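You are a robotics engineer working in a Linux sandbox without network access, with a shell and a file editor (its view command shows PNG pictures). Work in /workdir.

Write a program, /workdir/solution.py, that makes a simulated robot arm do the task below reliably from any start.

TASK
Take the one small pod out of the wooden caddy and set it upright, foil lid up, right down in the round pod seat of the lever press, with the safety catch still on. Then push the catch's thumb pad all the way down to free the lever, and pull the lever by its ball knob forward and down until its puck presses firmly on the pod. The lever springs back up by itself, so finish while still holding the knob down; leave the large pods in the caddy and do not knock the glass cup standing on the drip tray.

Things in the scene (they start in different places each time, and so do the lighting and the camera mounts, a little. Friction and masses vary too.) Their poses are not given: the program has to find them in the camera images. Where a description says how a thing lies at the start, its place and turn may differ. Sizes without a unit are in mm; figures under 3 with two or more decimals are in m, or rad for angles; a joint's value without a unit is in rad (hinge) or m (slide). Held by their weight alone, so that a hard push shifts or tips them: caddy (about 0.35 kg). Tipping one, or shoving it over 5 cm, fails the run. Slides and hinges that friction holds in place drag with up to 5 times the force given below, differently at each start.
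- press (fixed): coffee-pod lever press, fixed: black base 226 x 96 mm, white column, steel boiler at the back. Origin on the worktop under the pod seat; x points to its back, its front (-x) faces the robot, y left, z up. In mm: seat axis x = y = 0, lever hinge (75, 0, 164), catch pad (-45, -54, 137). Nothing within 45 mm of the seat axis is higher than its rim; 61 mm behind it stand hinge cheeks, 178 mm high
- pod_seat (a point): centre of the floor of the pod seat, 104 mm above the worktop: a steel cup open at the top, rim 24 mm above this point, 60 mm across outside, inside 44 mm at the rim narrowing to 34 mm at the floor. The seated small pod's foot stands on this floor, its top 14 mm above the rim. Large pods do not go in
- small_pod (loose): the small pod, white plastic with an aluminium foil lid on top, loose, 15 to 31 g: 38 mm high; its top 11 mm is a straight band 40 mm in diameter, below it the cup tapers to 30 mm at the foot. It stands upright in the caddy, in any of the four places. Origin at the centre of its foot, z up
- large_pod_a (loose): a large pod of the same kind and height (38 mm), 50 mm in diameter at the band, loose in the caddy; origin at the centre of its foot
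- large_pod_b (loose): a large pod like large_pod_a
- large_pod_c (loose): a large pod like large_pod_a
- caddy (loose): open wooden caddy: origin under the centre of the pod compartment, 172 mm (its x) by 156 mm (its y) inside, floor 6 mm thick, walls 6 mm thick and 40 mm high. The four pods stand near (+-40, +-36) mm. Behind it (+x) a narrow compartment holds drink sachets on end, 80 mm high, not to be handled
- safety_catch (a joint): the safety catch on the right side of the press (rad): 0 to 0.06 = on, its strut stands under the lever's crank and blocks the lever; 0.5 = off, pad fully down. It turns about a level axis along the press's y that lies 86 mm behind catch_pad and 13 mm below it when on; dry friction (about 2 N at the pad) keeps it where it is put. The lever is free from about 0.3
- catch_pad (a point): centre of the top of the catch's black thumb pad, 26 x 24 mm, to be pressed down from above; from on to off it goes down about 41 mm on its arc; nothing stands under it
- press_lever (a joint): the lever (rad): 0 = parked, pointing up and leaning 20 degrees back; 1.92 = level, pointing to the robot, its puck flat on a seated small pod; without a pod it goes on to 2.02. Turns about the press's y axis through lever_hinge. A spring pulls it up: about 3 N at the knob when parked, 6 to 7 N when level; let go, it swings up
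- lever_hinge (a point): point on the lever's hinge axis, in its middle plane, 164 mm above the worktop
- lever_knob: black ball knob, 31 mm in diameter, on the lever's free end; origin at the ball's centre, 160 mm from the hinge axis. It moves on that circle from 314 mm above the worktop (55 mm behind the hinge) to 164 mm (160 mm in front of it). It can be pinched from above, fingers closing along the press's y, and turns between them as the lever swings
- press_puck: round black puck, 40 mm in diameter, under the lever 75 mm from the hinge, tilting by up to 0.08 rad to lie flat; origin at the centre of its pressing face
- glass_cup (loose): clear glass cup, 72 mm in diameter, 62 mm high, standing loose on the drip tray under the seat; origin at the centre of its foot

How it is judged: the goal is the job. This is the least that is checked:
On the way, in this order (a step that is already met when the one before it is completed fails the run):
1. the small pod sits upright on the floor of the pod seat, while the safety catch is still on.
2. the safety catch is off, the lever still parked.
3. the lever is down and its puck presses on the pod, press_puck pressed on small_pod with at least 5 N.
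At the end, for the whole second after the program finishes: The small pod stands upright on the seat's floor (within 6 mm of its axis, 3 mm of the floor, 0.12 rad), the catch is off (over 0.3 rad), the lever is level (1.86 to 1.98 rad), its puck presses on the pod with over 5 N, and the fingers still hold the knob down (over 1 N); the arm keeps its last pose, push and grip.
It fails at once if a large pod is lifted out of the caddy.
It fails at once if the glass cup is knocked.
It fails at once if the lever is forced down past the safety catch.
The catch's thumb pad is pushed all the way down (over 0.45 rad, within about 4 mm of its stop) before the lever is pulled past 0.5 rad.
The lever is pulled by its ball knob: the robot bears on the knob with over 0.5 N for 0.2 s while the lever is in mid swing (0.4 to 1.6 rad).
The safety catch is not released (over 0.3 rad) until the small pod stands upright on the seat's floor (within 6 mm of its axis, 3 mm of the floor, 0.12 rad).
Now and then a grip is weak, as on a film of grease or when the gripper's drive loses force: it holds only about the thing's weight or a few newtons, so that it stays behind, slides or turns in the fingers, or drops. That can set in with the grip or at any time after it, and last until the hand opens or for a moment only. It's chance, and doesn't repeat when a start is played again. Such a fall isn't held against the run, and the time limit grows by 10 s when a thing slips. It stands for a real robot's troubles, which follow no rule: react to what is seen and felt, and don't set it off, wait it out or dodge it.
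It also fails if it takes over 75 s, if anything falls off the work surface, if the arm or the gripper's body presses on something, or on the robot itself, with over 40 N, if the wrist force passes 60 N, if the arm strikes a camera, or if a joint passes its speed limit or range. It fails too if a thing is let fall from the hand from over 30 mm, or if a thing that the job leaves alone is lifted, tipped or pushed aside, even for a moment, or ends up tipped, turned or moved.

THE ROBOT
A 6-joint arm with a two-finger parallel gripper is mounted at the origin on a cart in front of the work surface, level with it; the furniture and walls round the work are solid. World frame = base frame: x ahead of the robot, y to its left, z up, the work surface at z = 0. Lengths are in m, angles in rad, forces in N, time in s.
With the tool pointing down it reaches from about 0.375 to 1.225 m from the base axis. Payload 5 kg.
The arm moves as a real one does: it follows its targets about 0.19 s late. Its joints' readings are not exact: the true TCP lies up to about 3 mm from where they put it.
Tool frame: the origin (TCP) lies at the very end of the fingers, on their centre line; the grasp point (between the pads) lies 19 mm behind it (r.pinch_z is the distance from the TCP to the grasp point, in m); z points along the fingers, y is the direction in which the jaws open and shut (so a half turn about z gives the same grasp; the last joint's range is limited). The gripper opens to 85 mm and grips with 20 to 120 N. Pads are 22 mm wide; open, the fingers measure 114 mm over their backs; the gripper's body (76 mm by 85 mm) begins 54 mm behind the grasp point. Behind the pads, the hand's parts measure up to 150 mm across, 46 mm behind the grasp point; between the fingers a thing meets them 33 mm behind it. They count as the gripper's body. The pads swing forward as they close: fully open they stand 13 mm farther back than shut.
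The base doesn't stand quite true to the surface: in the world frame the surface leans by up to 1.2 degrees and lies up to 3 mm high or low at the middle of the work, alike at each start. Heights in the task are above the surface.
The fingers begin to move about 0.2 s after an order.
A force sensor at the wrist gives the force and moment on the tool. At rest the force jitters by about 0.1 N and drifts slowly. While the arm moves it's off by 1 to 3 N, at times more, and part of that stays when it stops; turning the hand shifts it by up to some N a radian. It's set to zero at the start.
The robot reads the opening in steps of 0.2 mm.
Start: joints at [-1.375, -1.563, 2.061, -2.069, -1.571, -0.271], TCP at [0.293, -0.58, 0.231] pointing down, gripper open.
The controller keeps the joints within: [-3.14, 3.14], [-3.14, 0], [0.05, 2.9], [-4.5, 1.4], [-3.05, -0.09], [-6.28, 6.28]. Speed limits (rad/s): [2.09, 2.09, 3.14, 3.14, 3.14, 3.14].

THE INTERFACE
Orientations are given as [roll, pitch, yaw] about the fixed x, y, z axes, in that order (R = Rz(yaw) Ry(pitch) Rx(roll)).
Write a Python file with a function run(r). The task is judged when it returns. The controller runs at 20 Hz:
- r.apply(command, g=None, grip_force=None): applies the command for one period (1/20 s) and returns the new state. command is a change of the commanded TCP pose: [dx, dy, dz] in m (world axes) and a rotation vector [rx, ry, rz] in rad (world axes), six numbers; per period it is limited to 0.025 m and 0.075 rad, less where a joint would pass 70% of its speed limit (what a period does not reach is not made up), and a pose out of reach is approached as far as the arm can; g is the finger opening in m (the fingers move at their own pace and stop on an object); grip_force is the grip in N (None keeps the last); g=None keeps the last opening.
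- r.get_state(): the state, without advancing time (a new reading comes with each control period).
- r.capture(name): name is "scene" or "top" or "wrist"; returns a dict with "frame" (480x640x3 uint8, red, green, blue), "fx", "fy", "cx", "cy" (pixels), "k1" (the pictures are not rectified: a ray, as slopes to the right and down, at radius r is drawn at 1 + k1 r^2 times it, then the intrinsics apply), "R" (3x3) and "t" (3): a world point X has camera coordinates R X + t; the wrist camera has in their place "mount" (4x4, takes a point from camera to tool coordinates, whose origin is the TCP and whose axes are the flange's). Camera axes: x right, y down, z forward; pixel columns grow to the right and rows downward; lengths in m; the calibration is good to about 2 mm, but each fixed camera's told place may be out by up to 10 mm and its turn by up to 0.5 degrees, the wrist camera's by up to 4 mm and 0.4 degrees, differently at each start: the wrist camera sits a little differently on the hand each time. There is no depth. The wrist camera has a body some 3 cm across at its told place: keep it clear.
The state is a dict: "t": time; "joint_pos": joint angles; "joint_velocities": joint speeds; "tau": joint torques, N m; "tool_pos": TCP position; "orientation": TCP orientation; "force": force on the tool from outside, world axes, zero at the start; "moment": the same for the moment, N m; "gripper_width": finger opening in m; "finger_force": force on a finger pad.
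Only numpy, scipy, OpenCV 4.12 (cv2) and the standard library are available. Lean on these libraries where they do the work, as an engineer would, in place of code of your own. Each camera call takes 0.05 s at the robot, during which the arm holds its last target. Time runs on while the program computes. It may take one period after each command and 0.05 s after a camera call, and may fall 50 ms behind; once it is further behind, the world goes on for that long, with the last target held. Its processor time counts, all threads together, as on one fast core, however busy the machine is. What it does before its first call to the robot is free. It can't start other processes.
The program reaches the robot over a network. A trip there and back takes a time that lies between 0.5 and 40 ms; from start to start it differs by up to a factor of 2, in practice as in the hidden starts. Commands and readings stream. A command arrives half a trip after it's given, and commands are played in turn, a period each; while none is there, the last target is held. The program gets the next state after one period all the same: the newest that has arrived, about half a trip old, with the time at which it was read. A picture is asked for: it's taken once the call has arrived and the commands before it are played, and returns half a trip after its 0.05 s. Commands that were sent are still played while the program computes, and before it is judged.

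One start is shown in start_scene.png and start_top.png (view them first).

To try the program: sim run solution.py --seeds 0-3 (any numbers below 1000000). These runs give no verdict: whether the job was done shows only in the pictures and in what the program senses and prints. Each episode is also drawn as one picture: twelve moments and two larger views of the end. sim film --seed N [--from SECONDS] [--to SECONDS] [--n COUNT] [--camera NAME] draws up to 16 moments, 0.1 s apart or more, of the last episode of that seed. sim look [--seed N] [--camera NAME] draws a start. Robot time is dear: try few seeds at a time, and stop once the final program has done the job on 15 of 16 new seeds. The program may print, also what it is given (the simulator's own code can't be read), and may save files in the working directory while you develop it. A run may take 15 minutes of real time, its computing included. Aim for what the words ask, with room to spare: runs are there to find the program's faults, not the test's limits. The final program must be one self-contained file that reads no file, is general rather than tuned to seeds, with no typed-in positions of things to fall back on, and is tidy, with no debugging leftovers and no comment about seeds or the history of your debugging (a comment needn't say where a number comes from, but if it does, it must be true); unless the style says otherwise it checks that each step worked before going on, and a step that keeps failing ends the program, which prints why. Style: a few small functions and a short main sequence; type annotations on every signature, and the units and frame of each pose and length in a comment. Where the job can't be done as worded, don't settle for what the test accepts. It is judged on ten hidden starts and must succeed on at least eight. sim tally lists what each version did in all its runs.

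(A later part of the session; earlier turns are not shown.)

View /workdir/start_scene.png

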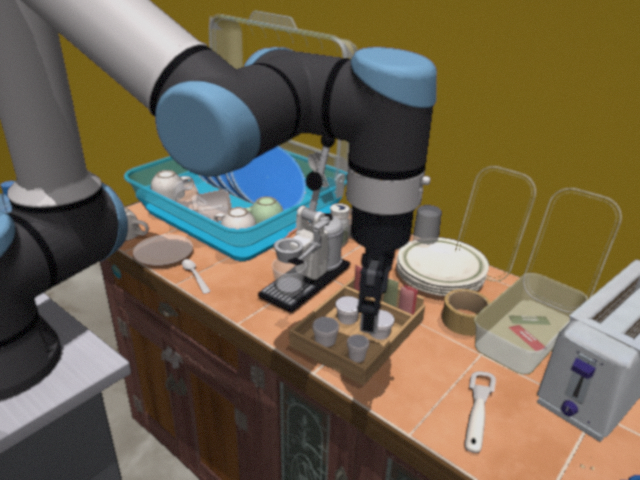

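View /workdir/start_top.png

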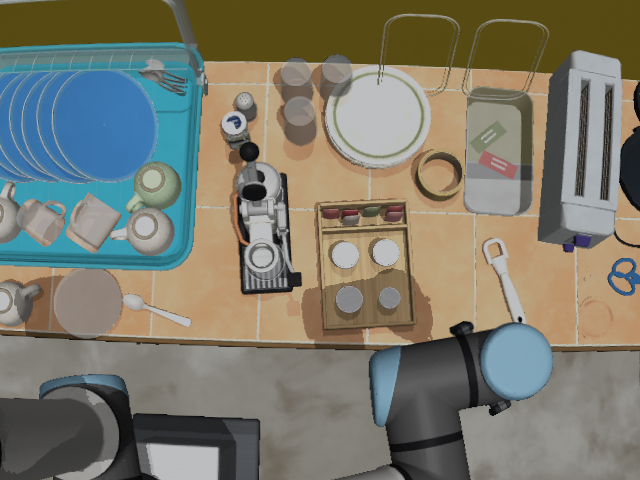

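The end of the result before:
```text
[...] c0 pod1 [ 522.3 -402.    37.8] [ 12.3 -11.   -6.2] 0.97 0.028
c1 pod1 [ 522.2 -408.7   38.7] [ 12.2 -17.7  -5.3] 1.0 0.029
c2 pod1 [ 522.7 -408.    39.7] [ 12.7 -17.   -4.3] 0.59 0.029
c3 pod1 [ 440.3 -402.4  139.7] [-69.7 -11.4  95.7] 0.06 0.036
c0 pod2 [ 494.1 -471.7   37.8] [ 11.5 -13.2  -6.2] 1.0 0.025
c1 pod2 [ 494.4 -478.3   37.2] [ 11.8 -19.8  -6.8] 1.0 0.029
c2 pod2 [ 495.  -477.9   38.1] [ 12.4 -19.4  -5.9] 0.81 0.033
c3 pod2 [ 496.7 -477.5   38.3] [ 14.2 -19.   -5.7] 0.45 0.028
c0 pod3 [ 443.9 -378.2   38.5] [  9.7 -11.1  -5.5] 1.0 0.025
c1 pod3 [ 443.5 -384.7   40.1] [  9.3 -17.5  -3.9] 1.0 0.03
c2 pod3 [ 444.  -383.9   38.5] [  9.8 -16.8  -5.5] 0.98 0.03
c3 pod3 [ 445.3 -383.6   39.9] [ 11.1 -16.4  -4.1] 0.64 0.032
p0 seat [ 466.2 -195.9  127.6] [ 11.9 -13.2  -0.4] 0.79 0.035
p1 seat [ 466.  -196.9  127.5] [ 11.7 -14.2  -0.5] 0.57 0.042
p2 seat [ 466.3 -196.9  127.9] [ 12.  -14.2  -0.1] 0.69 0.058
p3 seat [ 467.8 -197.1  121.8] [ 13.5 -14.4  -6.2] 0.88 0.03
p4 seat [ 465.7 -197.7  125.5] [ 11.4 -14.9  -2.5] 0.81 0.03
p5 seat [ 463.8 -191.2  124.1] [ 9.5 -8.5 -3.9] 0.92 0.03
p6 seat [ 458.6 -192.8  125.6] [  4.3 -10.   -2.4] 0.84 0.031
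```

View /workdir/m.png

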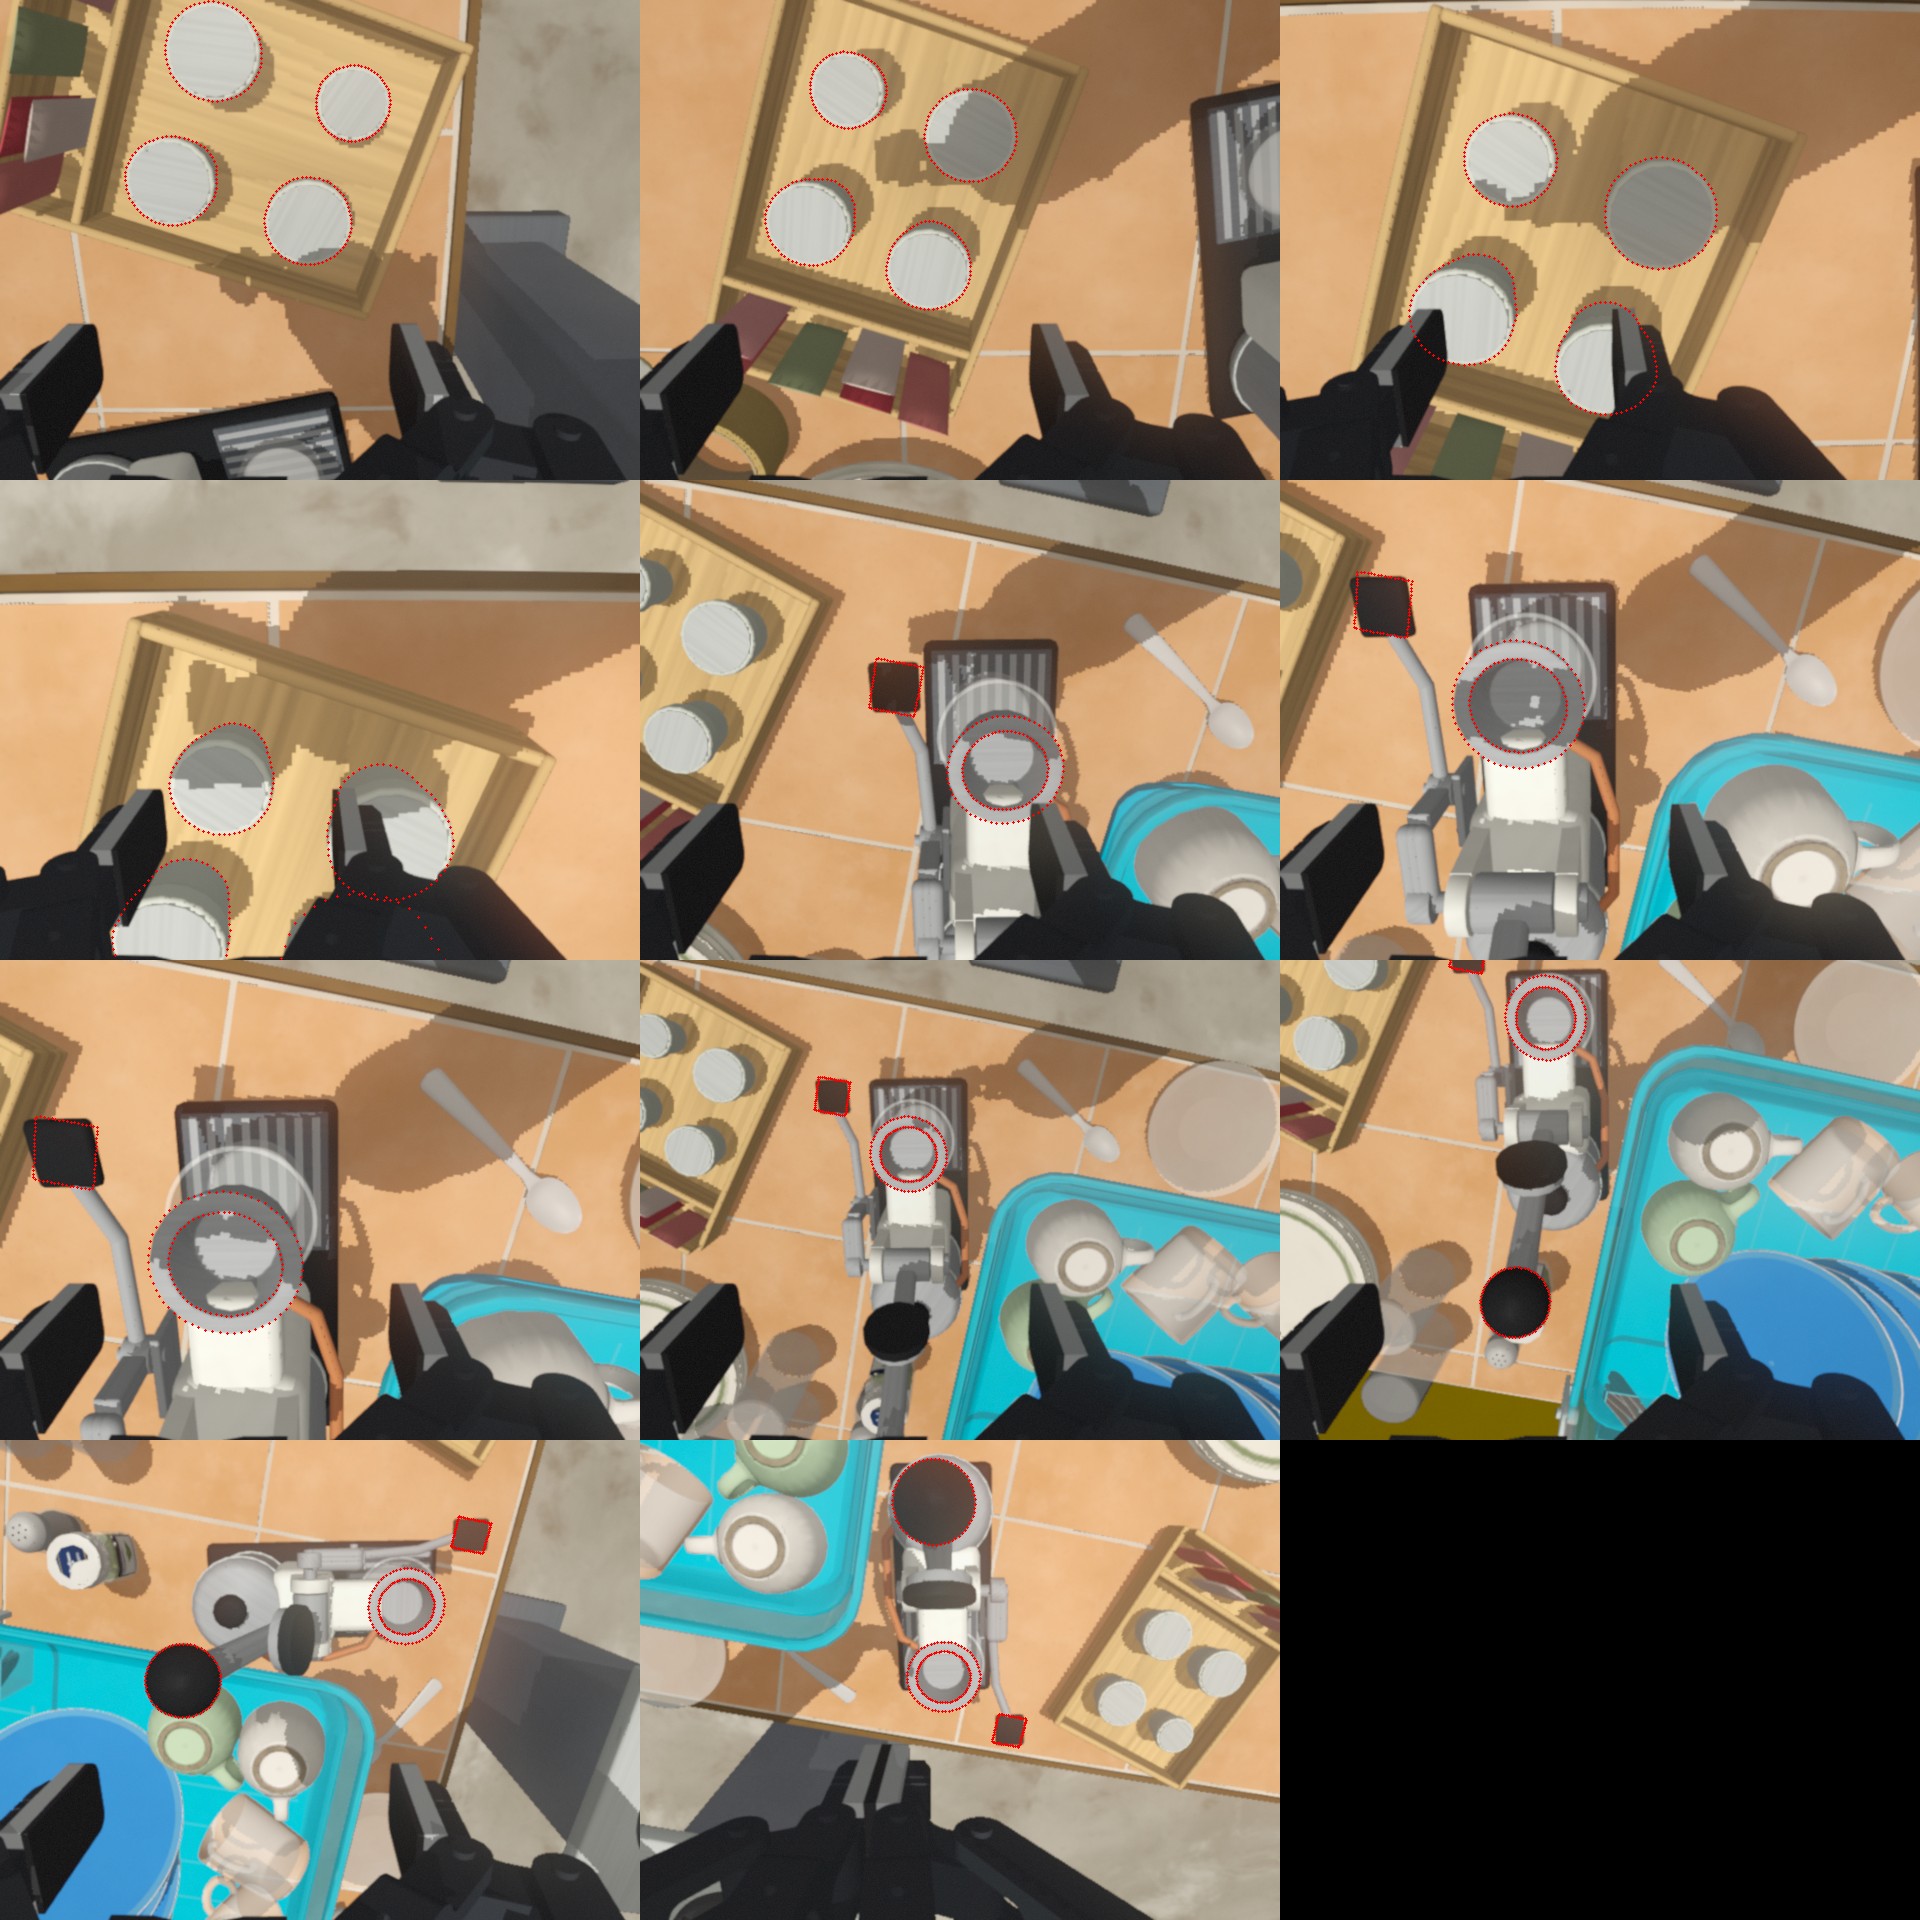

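```bash
cd /workdir; cat > solution.py <<'E'
"""Load the small pod into the lever press, release the catch and pull the lever.

Units are m, rad, N and s. Positions are in the world (robot base) frame unless a
comment names another. The press frame has its origin on the worktop under the pod
seat, x to the back of the press and z up.
"""
import itertools
from typing import Any, Callable, NamedTuple, Optional

import cv2
import numpy as np
from scipy.ndimage import map_coordinates
from scipy.optimize import least_squares
from scipy.spatial.distance import pdist
from scipy.spatial.transform import Rotation

Array = np.ndarray

PERIOD = 0.05                                   # s
UP = np.array([0.0, 0.0, 1.0])

# Points of the press: m, press frame.
RIM = np.array([0.0, 0.0, 0.128])               # centre of the seat's rim
SEATED_LID = np.array([0.0, 0.0, 0.142])        # centre of the seated pod's lid
HINGE = np.array([0.075, 0.0, 0.164])
PARKED_PUCK = np.array([0.080, 0.0, 0.242])
PAD = np.array([-0.045, -0.054, 0.137])
CATCH_AXIS = PAD + [0.086, 0.0, -0.013]

LEVER_LENGTH, KNOB_RADIUS = 0.160, 0.0155       # m
LEVER_LEVEL = 1.92                              # rad
PAD_TRAVEL = 0.041                              # m, downward
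POD_HEIGHT, POD_BAND = 0.038, 0.011             # m
SMALL_RADIUS, LARGE_RADIUS = 0.020, 0.025       # m
CADDY_FLOOR = 0.006                             # m above the worktop
POD_PLACES = np.array(list(itertools.product((-0.040, 0.040), (-0.036, 0.036))))  # m, caddy frame

POD_GRIP_DEPTH = 0.011                          # m, TCP below the lid
POD_OPENING, KNOB_OPENING = 0.054, 0.060        # m
POD_GRIP, KNOB_GRIP = 40.0, 70.0                # N


class StepFailed(Exception):
    """A step did not have the effect it should."""


# ---------------------------------------------------------------- geometry

class Pose(NamedTuple):
    """A frame: its origin (m) and its turn, both in the parent frame."""
    origin: Array
    turn: Rotation

    def at(self, point: Any) -> Array:
        """Take points (m) from this frame to the parent frame."""
        return self.origin + self.turn.apply(point)

    def local(self, point: Array) -> Array:
        """Take points (m) from the parent frame to this frame."""
        return self.turn.apply(point - self.origin, inverse=True)


def pointing_down(yaw: float) -> Rotation:
    """Tool turn with the fingers down and the wrist camera on the side `yaw` (rad)."""
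    return Rotation.from_euler("xyz", [np.pi, 0.0, yaw])


def facing(press: Pose) -> Rotation:
    """Tool turn with the jaws along the press's y and the camera away from the lever."""
    return press.turn * pointing_down(np.pi)


def lever_direction(angle: float) -> Array:
    """Unit vector from hinge to knob (press frame) at a lever angle (rad)."""
    return np.array([-np.cos(LEVER_LEVEL - angle), 0.0, np.sin(LEVER_LEVEL - angle)])


def ring(radius: float, z: float = 0.0) -> Array:
    """Points (m) of a level circle about the z axis."""
    a = np.linspace(0, 2 * np.pi, 48, endpoint=False)
    return np.c_[radius * np.cos(a), radius * np.sin(a), np.full(len(a), z)]


def pod_points(radius: float) -> Array:
    """Points (m, from the lid's centre) whose hull is an upright pod."""
    return np.vstack([ring(radius), ring(radius, -POD_BAND), ring(radius - 0.005, -POD_HEIGHT)])


PARKED_KNOB = HINGE + LEVER_LENGTH * lever_direction(0.0)   # m, press frame


# ---------------------------------------------------------------- vision

class Shape(NamedTuple):
    """Convex parts (points in m, world axes, from the shape's origin) and how they stand out."""
    parts: list[Array]
    contrast: str   # "grey" against colour, "dark" against light, or "any" edge


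SMALL_POD = Shape([pod_points(SMALL_RADIUS)], "grey")
LARGE_POD = Shape([pod_points(LARGE_RADIUS)], "grey")
SEAT = Shape([ring(0.030), ring(0.022)], "any")
KNOB = Shape([KNOB_RADIUS * np.vstack([ring(np.cos(a), np.sin(a))
                                       for a in np.linspace(-1.4, 1.4, 21)])], "dark")
PAD_CORNERS = np.array(list(itertools.product((-0.013, 0.013), (-0.012, 0.012), (0.0, -0.004))))


class View:
    """A picture and the pose of the camera that took it (m, world frame)."""

    def __init__(self, shot: dict, camera: Pose) -> None:
        self.rgb, self.k1, self.camera = shot["frame"], shot["k1"], camera
        self.focal = np.array([shot["fx"], shot["fy"]])
        self.centre = np.array([shot["cx"], shot["cy"]])
        self.axes = camera.turn.as_matrix()
        log = np.log(cv2.GaussianBlur(self.rgb.astype(np.float32), (0, 0), 0.8) + 60)
        self.greyness = log[..., 2] - log[..., 0]
        self.darkness = -cv2.cvtColor(log, cv2.COLOR_RGB2GRAY)

    def project(self, points: Array) -> Array:
        """Pixels of world points (m)."""
        local = (points - self.camera.origin) @ self.axes
        slope = local[..., :2] / local[..., 2:]
        return slope * (1 + self.k1 * (slope ** 2).sum(-1, keepdims=True)) * self.focal + self.centre

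    def rays(self, pixels: Array) -> Array:
        """World directions of pixels, scaled to unit depth."""
        slope = drawn = (pixels - self.centre) / self.focal
        for _ in range(8):
            slope = drawn / (1 + self.k1 * (slope ** 2).sum(-1, keepdims=True))
        return np.insert(slope, 2, 1.0, axis=-1) @ self.axes.T

    def on_level(self, pixels: Array, z: float) -> Array:
        """World points (m) at height z (m) that the pixels show."""
        rays = self.rays(pixels)
        return self.camera.origin + rays * (z - self.camera.origin[2]) / rays[..., 2:]

    def masks(self) -> tuple[Array, Array]:
        """Masks (0 or 1) of the black pixels and of the grey or white ones."""
        hsv = cv2.cvtColor(cv2.GaussianBlur(self.rgb, (0, 0), 0.7), cv2.COLOR_RGB2HSV)
        black = hsv[..., 2] < 0.27 * np.percentile(hsv[::4, ::4, 2], 85)
        return black.astype(np.float32), ((hsv[..., 1] < 55) & ~black).astype(np.float32)


def sample(image: Array, pixels: Array) -> Array:
    """Interpolated image values at (column, row) pixels."""
    return map_coordinates(image, [pixels[..., 1], pixels[..., 0]], order=1, mode="nearest")


def spot_press(top: View) -> Pose:
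    """Rough press pose: try each black blob as the knob, at each turn of the press."""
    black, grey = top.masks()
    size = KNOB_RADIUS * top.focal[0] / (top.camera.origin[2] - PARKED_KNOB[2])   # pixels
    blob = cv2.GaussianBlur(black, (0, 0), 0.6 * size) - cv2.GaussianBlur(black, (0, 0), 1.2 * size)
    rows, columns = np.nonzero((blob == cv2.dilate(blob, np.ones((9, 9)))) & (blob > 0.15))
    if not len(rows):
        raise StepFailed("the top camera shows no knob")
    knobs = top.on_level(np.c_[columns, rows], PARKED_KNOB[2])
    turns = Rotation.from_rotvec(np.outer(np.arange(-1.5, 1.5, 0.02), UP))
    patches = [(black, PARKED_KNOB, 0.011), (1 - black, PARKED_KNOB, 0.021), (black, PAD, 0.008),
               (black, PARKED_PUCK, 0.008), (grey, RIM, 0.026), (grey, HINGE, 0.010),
               (grey, RIM + [0.045, 0, 0], 0.012)]
    score = 0.0
    for mask, centre, radius in patches:
        offsets = (centre + ring(radius)[::6] - PARKED_KNOB) @ turns.inv().as_matrix()
        score = score + sample(mask, top.project(knobs[:, None, None] + offsets)).mean(-1)
    if score.max() < 0.75 * len(patches):
        raise StepFailed("the top camera shows no press")
    i, j = np.unravel_index(score.argmax(), score.shape)
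    return Pose(knobs[i] - turns[j].apply(PARKED_KNOB), turns[j])


def grey_blobs(top: View) -> list[Array]:
    """Compact grey patches of about a pod's size, smallest first, as x, y, z, radius (m)."""
    grey = cv2.morphologyEx(top.masks()[1].astype(np.uint8), cv2.MORPH_OPEN, np.ones((5, 5)))
    z, blobs = CADDY_FLOOR + POD_HEIGHT, []
    for contour in cv2.findContours(grey, cv2.RETR_LIST, cv2.CHAIN_APPROX_SIMPLE)[0]:
        edge_mm = (1000 * top.on_level(contour[:, 0], z)[:, :2]).astype(np.float32)
        (x, y), outer = cv2.minEnclosingCircle(edge_mm)
        radius = np.sqrt(cv2.contourArea(edge_mm) / np.pi)
        if 14 < radius < 31 and radius > 0.7 * outer:
            blobs.append(np.array([x / 1000, y / 1000, z, radius / 1000]))
    return sorted(blobs, key=lambda blob: blob[3])


def spot_pods(top: View) -> Array:
    """Rough lid centres (m) of the four pods in the caddy, the small one first."""
    groups = [np.array(group)[:, :3] for group in itertools.combinations(grey_blobs(top), 4)]
    misfit = [np.abs(np.sort(pdist(group)) - np.sort(pdist(POD_PLACES))).max() for group in groups]
    if not groups or min(misfit) > 0.02:
        raise StepFailed("the top camera shows no group of four pods")
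    return groups[np.argmin(misfit)]


def outline(view: View, shape: Shape, place: Array) -> tuple[Array, Array]:
    """Evenly spaced pixels, and their outward normals, round a shape put at `place` (m)."""
    pixels, normals = [], []
    for part in shape.parts:
        hull = cv2.convexHull(view.project(place + part).astype(np.float32))[:, 0]
        hull = np.vstack([hull, hull[:1]])
        run_length = np.r_[0, np.cumsum(np.linalg.norm(np.diff(hull, axis=0), axis=1))]
        stations = np.linspace(0, run_length[-1], 64, endpoint=False)
        points = np.column_stack([np.interp(stations, run_length, axis) for axis in hull.T])
        along = np.roll(points, -1, 0) - np.roll(points, 1, 0)
        pixels.append(points)
        normals.append(along[:, ::-1] * [1, -1] / np.linalg.norm(along, axis=1, keepdims=True))
    return np.vstack(pixels), np.vstack(normals)


def edge_strength(view: View, shape: Shape, pixels: Array, normals: Array) -> Array:
    """Step in the shape's kind of contrast across each pixel, from outside to inside."""
    image = view.greyness if shape.contrast == "grey" else view.darkness
    step = sample(image, pixels - normals) - sample(image, pixels + normals)
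    return np.abs(step) if shape.contrast == "any" else step


def locate(view: View, shape: Shape, place: Array, reach: float) -> tuple[Array, float]:
    """Fit a shape's outline within `reach` (m) of `place` (m).

    Returns its place (m) and the share of the outline that lies on an edge.
    """
    pixels, normals = outline(view, shape, place)
    span = reach * view.focal[0] / np.linalg.norm(place - view.camera.origin)
    shifts = np.mgrid[-span:span:2.0, -span:span:2.0].reshape(2, -1).T
    votes = edge_strength(view, shape, pixels[::2] + shifts[:, None], 1.5 * normals[::2])
    change = np.r_[shifts[np.clip(votes, -0.1, 0.12).mean(1).argmax()], 0.0]   # pixel shift, growth
    for width in (4.0, 4.0, 2.5, 2.5, 2.5):
        depth = view.camera.local(place)[2] / (1 + np.clip(change[2], -0.1, 0.1))
        place = view.camera.origin + depth * view.rays(view.project(place) + change[:2])
        pixels, normals = outline(view, shape, place)
        steps = np.arange(-width, width + 0.01, 0.25)
        profile = edge_strength(view, shape, pixels[:, None] + steps[:, None] * normals[:, None],
                                normals[:, None])
        peak = profile.max(1, keepdims=True)
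        weight = np.maximum(profile - 0.7 * peak, 1e-9)
        miss, seen = weight @ steps / weight.sum(1), peak[:, 0] > 0.025
        if seen.sum() < 8:
            return place, 0.0
        design = np.c_[normals, ((pixels - view.project(place)) * normals).sum(1)][seen]
        change = least_squares(lambda x: design @ x - miss[seen], np.zeros(3), lambda x: design,
                               loss="cauchy", f_scale=0.7, x_scale=[1, 1, 0.03], ftol=1e-4).x
    return place, float(np.mean(seen & (np.abs(miss) < 1.2)))


class Sighting(NamedTuple):
    """A landmark's place (m, camera frame) and the camera's supposed pose (m, world frame)."""
    name: str
    local: Array
    camera: Pose


def adjust(sightings: list[Sighting]) -> tuple[dict[str, Array], Pose]:
    """Bundle adjustment: the landmarks (m) and the true camera in the supposed camera's frame."""
    names, first, index = np.unique([s.name for s in sightings], return_index=True, return_inverse=True)
    seen = np.array([s.local for s in sightings])
    cameras = Pose(np.array([s.camera.origin for s in sightings]),
                   Rotation.concatenate([s.camera.turn for s in sightings]))

    def residuals(x: Array) -> Array:
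        error = Pose(x[:3], Rotation.from_rotvec(x[3:6]))
        local = error.local(cameras.local(x[6:].reshape(-1, 3)[index]))
        bearing = local[:, :2] / local[:, 2:] - seen[:, :2] / seen[:, 2:]
        depth = local[:, 2] / seen[:, 2] - 1
        return np.r_[bearing.ravel() / 0.0015, depth / 0.015, x[:3] / 0.004, x[3:6] / 0.006]

    x = least_squares(residuals, np.r_[np.zeros(6), cameras.at(seen)[first].ravel()],
                      loss="soft_l1", x_scale=0.001, ftol=1e-5).x
    return dict(zip(names, x[6:].reshape(-1, 3))), Pose(x[:3], Rotation.from_rotvec(x[3:6]))


def fit_press(marks: dict[str, Array], rough: Pose) -> Pose:
    """Press pose through the seat's rim, turned to match the pad and the knob (m)."""
    def pose(rotvec: Array) -> Pose:
        turn = Rotation.from_rotvec(rotvec)
        return Pose(marks["seat"] - turn.apply(RIM), turn)

    def residuals(rotvec: Array) -> Array:
        return np.r_[(pose(rotvec).local(marks["pad"]) - PAD) / [0.0007, 0.0007, 0.005],
                     (pose(rotvec).local(marks["knob"]) - PARKED_KNOB) / [0.001, 0.0007, 0.002],
                     rotvec[:2] / 0.012]

    fit = least_squares(residuals, rough.turn.as_rotvec())
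    if np.abs(fit.fun).max() > 5:
        raise StepFailed("the seat, pad and knob that were seen do not make up the press")
    return pose(fit.x)


# ---------------------------------------------------------------- the robot

class Arm:
    """The robot, with its commanded TCP pose (m, world frame) and its wrist camera's error."""

    def __init__(self, robot: Any) -> None:
        self.robot, self.state = robot, robot.get_state()
        self.home = self.tool
        self.target, self.turn = self.home
        self.camera_error = Pose(np.zeros(3), Rotation.identity())   # m, told camera frame
        self.force_zero = np.zeros(3)

    @property
    def tool(self) -> Pose:
        """Measured TCP pose."""
        return Pose(np.array(self.state["tool_pos"]), Rotation.from_euler("xyz", self.state["orientation"]))

    @property
    def force(self) -> Array:
        """Force on the tool (N, world axes) since the arm last settled."""
        return self.state["force"] - self.force_zero

    @property
    def width(self) -> float:
        """Finger opening (m)."""
        return self.state["gripper_width"]

    def step(self, target: Array, turn: Optional[Rotation] = None) -> None:
        """Command a nearby TCP pose for one period."""
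        turn = self.turn if turn is None else turn
        self.state = self.robot.apply(np.r_[target - self.target, (turn * self.turn.inv()).as_rotvec()])
        self.target, self.turn = target, turn

    def wait(self, seconds: float) -> None:
        """Hold the commanded pose."""
        for _ in range(round(seconds / PERIOD)):
            self.step(self.target)

    def settle(self) -> None:
        """Let the arm catch up with its target, and zero the force reading."""
        self.wait(0.4)
        self.force_zero = np.array(self.state["force"])

    def move(self, target: Array, turn: Optional[Rotation] = None, speed: float = 0.35) -> None:
        """Move the TCP smoothly along a line, at no more than `speed` (m/s)."""
        start, start_turn = self.target, self.turn
        swing = np.zeros(3) if turn is None else (turn * start_turn.inv()).as_rotvec()
        length, angle = np.linalg.norm(target - start), np.linalg.norm(swing)
        seconds = max(1.5 * length / speed, 2 * np.sqrt(length), 1.15 * angle, np.sqrt(angle), PERIOD)
        for u in np.linspace(0, 1, int(np.ceil(seconds / PERIOD)) + 1)[1:]:
            share = u * u * (3 - 2 * u)
            self.step(start + share * (target - start), Rotation.from_rotvec(share * swing) * start_turn)

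    def rise(self, z: float, speed: float = 0.35) -> None:
        """Move straight up to height z (m), if below it."""
        self.move(np.r_[self.target[:2], max(z, self.target[2])], speed=speed)

    def order_fingers(self, opening: float, grip: Optional[float] = None) -> None:
        """Start the fingers toward an opening (m) with a grip (N)."""
        self.state = self.robot.apply(np.zeros(6), opening, grip)

    def set_fingers(self, opening: float, grip: Optional[float] = None) -> None:
        """Move the fingers and wait until they stand still."""
        self.order_fingers(opening, grip)
        self.wait(0.25)
        for _ in range(20):
            before = self.width
            self.wait(0.1)
            if abs(self.width - before) < 0.0003:
                break

    def holds(self, radius: float) -> bool:
        """Whether the closing fingers have stopped on something of this radius (m)."""
        return abs(self.width - 2 * radius) < 0.004

    def look_top(self) -> View:
        """Picture from the top camera."""
        shot = self.robot.capture("top")
        return View(shot, Pose(-shot["R"].T @ shot["t"], Rotation.from_matrix(shot["R"].T)))

    def look(self) -> View:
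        """Picture from the wrist camera, once the arm is still."""
        self.settle()
        shot = self.robot.capture("wrist")
        self.wait(PERIOD)
        mount = Pose(shot["mount"][:3, 3], Rotation.from_matrix(shot["mount"][:3, :3]))
        return View(shot, Pose(self.tool.at(mount.at(self.camera_error.origin)),
                               self.tool.turn * mount.turn * self.camera_error.turn))


def give_way(force: Array, slack: float) -> Array:
    """Shift (m) for one period that yields to the part of a force (N) beyond `slack` (N)."""
    return np.clip(2e-5 * (force - np.clip(force, -slack, slack)), -3e-4, 3e-4)


def feel_down(arm: Arm, lowest: float, force: float = 3.0) -> Optional[float]:
    """Creep down, yielding sideways, until something bears `force` (N).

    Returns the TCP's height (m) then, or None if it reached `lowest` (m) first.
    """
    while arm.tool.origin[2] > lowest and arm.target[2] > lowest - 0.005:
        if arm.force[2] > force:
            height = arm.tool.origin[2]
            arm.step(np.r_[arm.target[:2], height])
            return height
        arm.step(arm.target + np.r_[give_way(arm.force[:2], 1.0), -0.007 * PERIOD])
    return None


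# ---------------------------------------------------------------- the steps

def sight(arm: Arm, shapes: dict[str, Shape], marks: dict[str, Array], reach: float) -> list[Sighting]:
    """Find shapes within `reach` (m) of their `marks` (m) with the wrist camera; updates `marks`."""
    view, sightings = arm.look(), []
    for name, shape in shapes.items():
        place, support = locate(view, shape, marks[name], reach)
        if support > 0.45:
            marks[name] = place
            sightings.append(Sighting(name, view.camera.local(place), view.camera))
    return sightings


def survey(arm: Arm, top: View) -> tuple[Pose, Array]:
    """Measure the press pose and the pods' lid centres (m, small one first) from close by.

    Seeing the pods with the hand turned two ways also calibrates the wrist camera.
    """
    press, lids = spot_press(top), spot_pods(top)
    pods = {"small pod": SMALL_POD, "pod a": LARGE_POD, "pod b": LARGE_POD, "pod c": LARGE_POD}
    front = {"seat": SEAT, "pad": Shape([press.turn.apply(PAD_CORNERS)], "dark")}
    marks, sightings = dict(zip(pods, lids)), []
    for yaw, reach in ((-np.pi / 2, 0.035), (-np.pi, 0.02)):
        turn = pointing_down(yaw)
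        arm.move(np.mean(list(marks.values()), 0) + turn.apply([-0.02, 0, -0.14]), turn)
        sightings += sight(arm, pods, marks, reach)

    top_error = np.median([marks[name] for name in pods] - lids, axis=0) * [1, 1, 0]
    press = Pose(press.origin + top_error, press.turn)
    marks.update(seat=press.at(RIM), pad=press.at(PAD), knob=press.at(PARKED_KNOB))
    arm.rise(0.37)
    for station, shapes in (([0.085, -0.015, 0.37], {"seat": SEAT, "knob": KNOB}),   # m, press frame
                            ([0.02, -0.015, 0.30], front), ([0.02, -0.015, 0.20], front)):
        arm.move(press.at(station), facing(press))
        sightings += sight(arm, shapes, marks, 0.018)

    missing = set(marks) - {s.name for s in sightings}
    if missing:
        raise StepFailed(f"the wrist camera did not find: {', '.join(sorted(missing))}")
    marks, camera_error = adjust(sightings)
    press = fit_press(marks, press)
    arm.camera_error = camera_error
    return press, np.array([marks[name] for name in pods])


def jaws_across(direction: Array) -> Rotation:
    """Downward tool turn with the jaws square to `direction` and the camera on the robot's side."""
    return pointing_down(np.arctan(direction[1] / direction[0]) + np.pi)


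def touch_lid(arm: Arm, lid: Array, turn: Rotation, doubt: float) -> Optional[float]:
    """Feel with shut fingers for a lid within `doubt` (m) of `lid` (m); how much higher it is (m)."""
    arm.order_fingers(0.0)
    arm.move(np.r_[lid[:2], arm.target[2]], turn)
    arm.move(lid + doubt * UP)
    arm.settle()
    height = feel_down(arm, lid[2] - doubt, 2.0)
    arm.move(arm.target + 0.006 * UP)
    return None if height is None else height - lid[2]


def pick_pod(arm: Arm, lid: Array, turn: Rotation) -> None:
    """Grip the upright pod whose lid centre is at `lid` (m) by its band."""
    arm.set_fingers(POD_OPENING)
    arm.move(lid - POD_GRIP_DEPTH * UP, turn, speed=0.05)
    arm.set_fingers(0.02, POD_GRIP)
    if not arm.holds(SMALL_RADIUS):
        raise StepFailed("the fingers did not close on the small pod")


def insert_pod(arm: Arm, press: Pose) -> None:
    """Carry the held pod to the seat, lower it until it bears on the floor and let go."""
    seated = press.at(SEATED_LID - POD_GRIP_DEPTH * UP)
    arm.rise(seated[2] + 0.055)
    arm.move(seated + 0.055 * UP, facing(press))
    arm.look()
    if not arm.holds(SMALL_RADIUS):
        raise StepFailed("the pod slipped out of the fingers")
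    arm.move(seated + 0.006 * UP, speed=0.06)
    feel_down(arm, seated[2] - 0.004)
    arm.set_fingers(POD_OPENING)
    arm.rise(seated[2] + 0.03)


def release_catch(arm: Arm, press: Pose) -> None:
    """Push the thumb pad down its arc to its stop with the shut fingers."""
    spoke = PAD - CATCH_AXIS

    def tip(angle: float) -> Array:
        # As the pad tilts it bears on the fingertips' rear edge, so the TCP leads its centre.
        return press.at(CATCH_AXIS + Rotation.from_rotvec([0, -angle, 0]).apply(spoke) - [0.008, 0, 0])

    arm.order_fingers(0.0)
    arm.move(tip(0.0) + 0.02 * UP, facing(press))
    arm.move(tip(0.0) + 0.005 * UP)
    arm.settle()
    angle = -0.05
    while angle < 0.56 and arm.force[2] < 15.0:
        angle += (0.3 if angle < 0.41 else 0.06) * PERIOD
        arm.step(tip(angle))
    travel = PAD[2] - press.local(arm.tool.origin)[2]
    arm.step(arm.tool.origin)
    arm.move(tip(0.0) + 0.04 * UP)
    if not -0.0045 < travel - PAD_TRAVEL < 0.004:
        raise StepFailed(f"no stop felt at the end of the catch's travel ({1000 * travel:.0f} mm down)")


def grip_knob(arm: Arm, press: Pose) -> None:
    """Pinch the parked lever's knob from above."""
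    above = press.at(PARKED_KNOB + [-0.02, 0, 0.05])
    arm.order_fingers(KNOB_OPENING)
    arm.rise(above[2])
    arm.move(above, facing(press))
    knob, support = locate(arm.look(), KNOB, press.at(PARKED_KNOB), 0.015)
    if support < 0.45 or np.linalg.norm(press.local(knob) - PARKED_KNOB) > 0.012:
        raise StepFailed("the lever is not parked")
    arm.move(press.at(PARKED_KNOB - arm.robot.pinch_z * UP), speed=0.15)
    arm.settle()
    arm.set_fingers(0.015, KNOB_GRIP)
    if not arm.holds(KNOB_RADIUS):
        raise StepFailed("the fingers did not close on the knob")


def pull_lever(arm: Arm, press: Pose) -> None:
    """Swing the knob down its circle until the puck presses firmly on the pod."""
    grip_knob(arm, press)
    angle, give = 0.0, np.zeros(2)   # give: m, outward along the lever and along the press's y
    while angle < LEVER_LEVEL + 0.06:
        force = press.turn.apply(arm.force, inverse=True)
        resistance = -force @ lever_direction(angle + np.pi / 2)
        if resistance > 18:
            break
        give += give_way(np.array([force @ lever_direction(angle), force[1]]), 3.0)
        angle += PERIOD * np.clip(min(0.1 + 3 * angle, 2.5 * (LEVER_LEVEL - 0.02 - angle)), 0.03, 0.6)
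        arm.step(press.at(HINGE + (LEVER_LENGTH + give[0]) * lever_direction(angle)
                          + [0, give[1], -arm.robot.pinch_z]))
    arm.wait(2.0)
    arm.robot.capture("wrist")


def run(r: Any) -> None:
    """Do the job, or print why it was given up."""
    cv2.setNumThreads(1)
    arm = Arm(r)
    try:
        top = arm.look_top()
        press, lids = survey(arm, top)
        turn = jaws_across(lids[0] - lids.mean(0))
        rise = touch_lid(arm, lids[0], turn, 0.008)
        press, lids = Pose(press.origin + rise * UP, press.turn), lids + rise * UP
        pick_pod(arm, lids[0], turn)
        insert_pod(arm, press)
        arm.set_fingers(0.0)
        touch_lid(arm, press.at(SEATED_LID), facing(press), 0.006)
        release_catch(arm, press)
        pull_lever(arm, press)
    except StepFailed as failure:
        print(f"Gave up: {failure}")
E
cat > hook.py <<'E'

# ---- development recorder
import pickle as _pk, glob as _gl
np.set_printoptions(precision=4,suppress=True,linewidth=200)
class _Rec:
    def __init__(s,r): s.r=r; s.pinch_z=r.pinch_z; s.S=[]; s.C=[]; s.E=[]; s.p=None; s.tag=''
    def get_state(s):
        st=s.r.get_state()
        if s.p is None: s.p=np.array(st['tool_pos'])
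        return st
    def apply(s,c,g=None,f=None):
        st=s.r.apply(c,g,f); s.p=s.p+c[:3]; s.S.append(dict(st,cmd=s.p,tag=s.tag)); return st
    def capture(s,n):
        c=s.r.capture(n); s.C.append((n,c,s.r.get_state(),s.tag)); return c
_R=None
def _fmt(o):
    if isinstance(o,Pose): return f'Pose({o.origin*1000},{o.turn.as_rotvec()})'
    if isinstance(o,Rotation): return str(o.as_euler('xyz'))
    if isinstance(o,tuple): return ' '.join(map(_fmt,o))
    if isinstance(o,dict): return ' '.join(f'{k}={v}' for k,v in o.items())
    if isinstance(o,float): return f'{o:.4f}'
    return str(o).replace('\n','')
def _wrap(n):
    f=globals()[n]
    def w(*a,**k):
        old=_R.tag; _R.tag=old+'/'+n
        try:
            o=f(*a,**k); _R.E.append(f"{_R.r.get_state()['t']:.1f} {_R.tag} {_fmt(o)}"); return o
        except StepFailed as e:
            _R.E.append(f"{_R.r.get_state()['t']:.1f} {_R.tag} FAILED {e}"); raise
        finally: _R.tag=old
    globals()[n]=w
for _n in 'spot_press locate adjust fit_press survey touch_lid feel_down pick_pod insert_pod release_catch grip_knob pull_lever pod_in_hand find_pod stand_pod_up check_seated inspect_pod swing_down'.split():
    if _n in globals(): _wrap(_n)
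_run=run
def run(r):
    global _R
    _R=_Rec(r)
    try: _run(_R)
    finally:
        k=len(_gl.glob('/workdir/d/r_*.pkl')); print('record',k)
        open(f'/workdir/d/r_{k}.txt','w').write('\n'.join(_R.E)+'\n')
        _pk.dump((_R.S,_R.C),open(f'/workdir/d/r_{k}.pkl','wb'))
E
cat > tr.py <<'E'
import pickle,sys,numpy as np
np.set_printoptions(precision=1,suppress=True,linewidth=200,floatmode='fixed')
S,C=pickle.load(open(f'd/r_{sys.argv[1]}.pkl','rb')); a,b=map(float,sys.argv[2:4]); n=int(sys.argv[4]) if len(sys.argv)>4 else 1
for s in [s for s in S if a<=s['t']<=b][::n]: print(f"{s['t']:.2f}",s['tag'].split('/')[-1][:8],s['tool_pos']*1e3,(s['cmd']-s['tool_pos'])*1e3,s['force'],f"{s['gripper_width']*1e3:.1f} {s['finger_force']:.0f}")
E
cat solution.py hook.py > dev.py; sim run dev.py --seeds 1; cat d/r_0.txt
```

```text
seed 1: ran (31.12 s)
  peaks (forces smoothed over 0.04 s; joint_speed as a share of its limit): {'wrist_N': 18.56, 'joint_speed': 0.4}
  printed:
    Gave up: no stop felt at the end of the catch's travel (47 mm down)
    record 0
seed 1 drawn, picture: /workdir/pics/film_8_1.png
1 run
0.1 /survey/spot_press Pose([ 454.5128 -184.0058    0.    ],[0.  0.  0.2])
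1.7 /survey/locate [ 0.4195 -0.4447  0.0369] 1.0000
1.7 /survey/locate [ 0.5225 -0.4016  0.0374] 0.9688
1.7 /survey/locate [ 0.4941 -0.4714  0.0381] 1.0000
1.7 /survey/locate [ 0.4441 -0.3777  0.0378] 0.9844
4.1 /survey/locate [ 0.4192 -0.4512  0.0364] 1.0000
4.1 /survey/locate [ 0.5221 -0.4085  0.0386] 1.0000
4.1 /survey/locate [ 0.4943 -0.478   0.037 ] 1.0000
4.1 /survey/locate [ 0.4436 -0.3845  0.0398] 1.0000
6.5 /survey/locate [ 0.4647 -0.197   0.1435] 0.5547
6.5 /survey/locate [ 0.5931 -0.172   0.3137] 1.0000
7.7 /survey/locate [ 0.465  -0.1968  0.1307] 0.6641
7.7 /survey/locate [ 0.4327 -0.2616  0.1168] 0.9219
8.9 /survey/locate [ 0.4653 -0.1965  0.1277] 0.6328
8.9 /survey/locate [ 0.4326 -0.2615  0.1226] 0.8281
8.9 /survey/adjust knob=[ 0.5893 -0.1694  0.3135] pad=[ 0.4287 -0.2586  0.1222] pod a=[ 0.5188 -0.4051  0.0386] pod b=[ 0.4908 -0.4746  0.0375] pod c=[ 0.4407 -0.381   0.0383] seat=[ 0.4607 -0.1941  0.1313] small pod=[ 0.4161 -0.4478  0.0363] Pose([ 3.4507 -2.9956 -0.7318],[ 0.0003 -0.0004  0.0007])
8.9 /survey/fit_press Pose([ 459.1435 -191.3785    3.3578],[0.0227 0.0098 0.2263])
8.9 /survey Pose([ 459.1435 -191.3785    3.3578],[0.0227 0.0098 0.2263]) [[ 0.4161 -0.4478  0.0363] [ 0.5188 -0.4051  0.0386] [ 0.4908 -0.4746  0.0375] [ 0.4407 -0.381   0.0383]]
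11.8 /touch_lid/feel_down 0.0423
12.0 /touch_lid 0.0060
13.8 /pick_pod None
19.2 /insert_pod/feel_down None
20.1 /insert_pod None
23.6 /touch_lid/feel_down None
23.8 /touch_lid None
29.8 /release_catch FAILED no stop felt at the end of the catch's travel (47 mm down)
```

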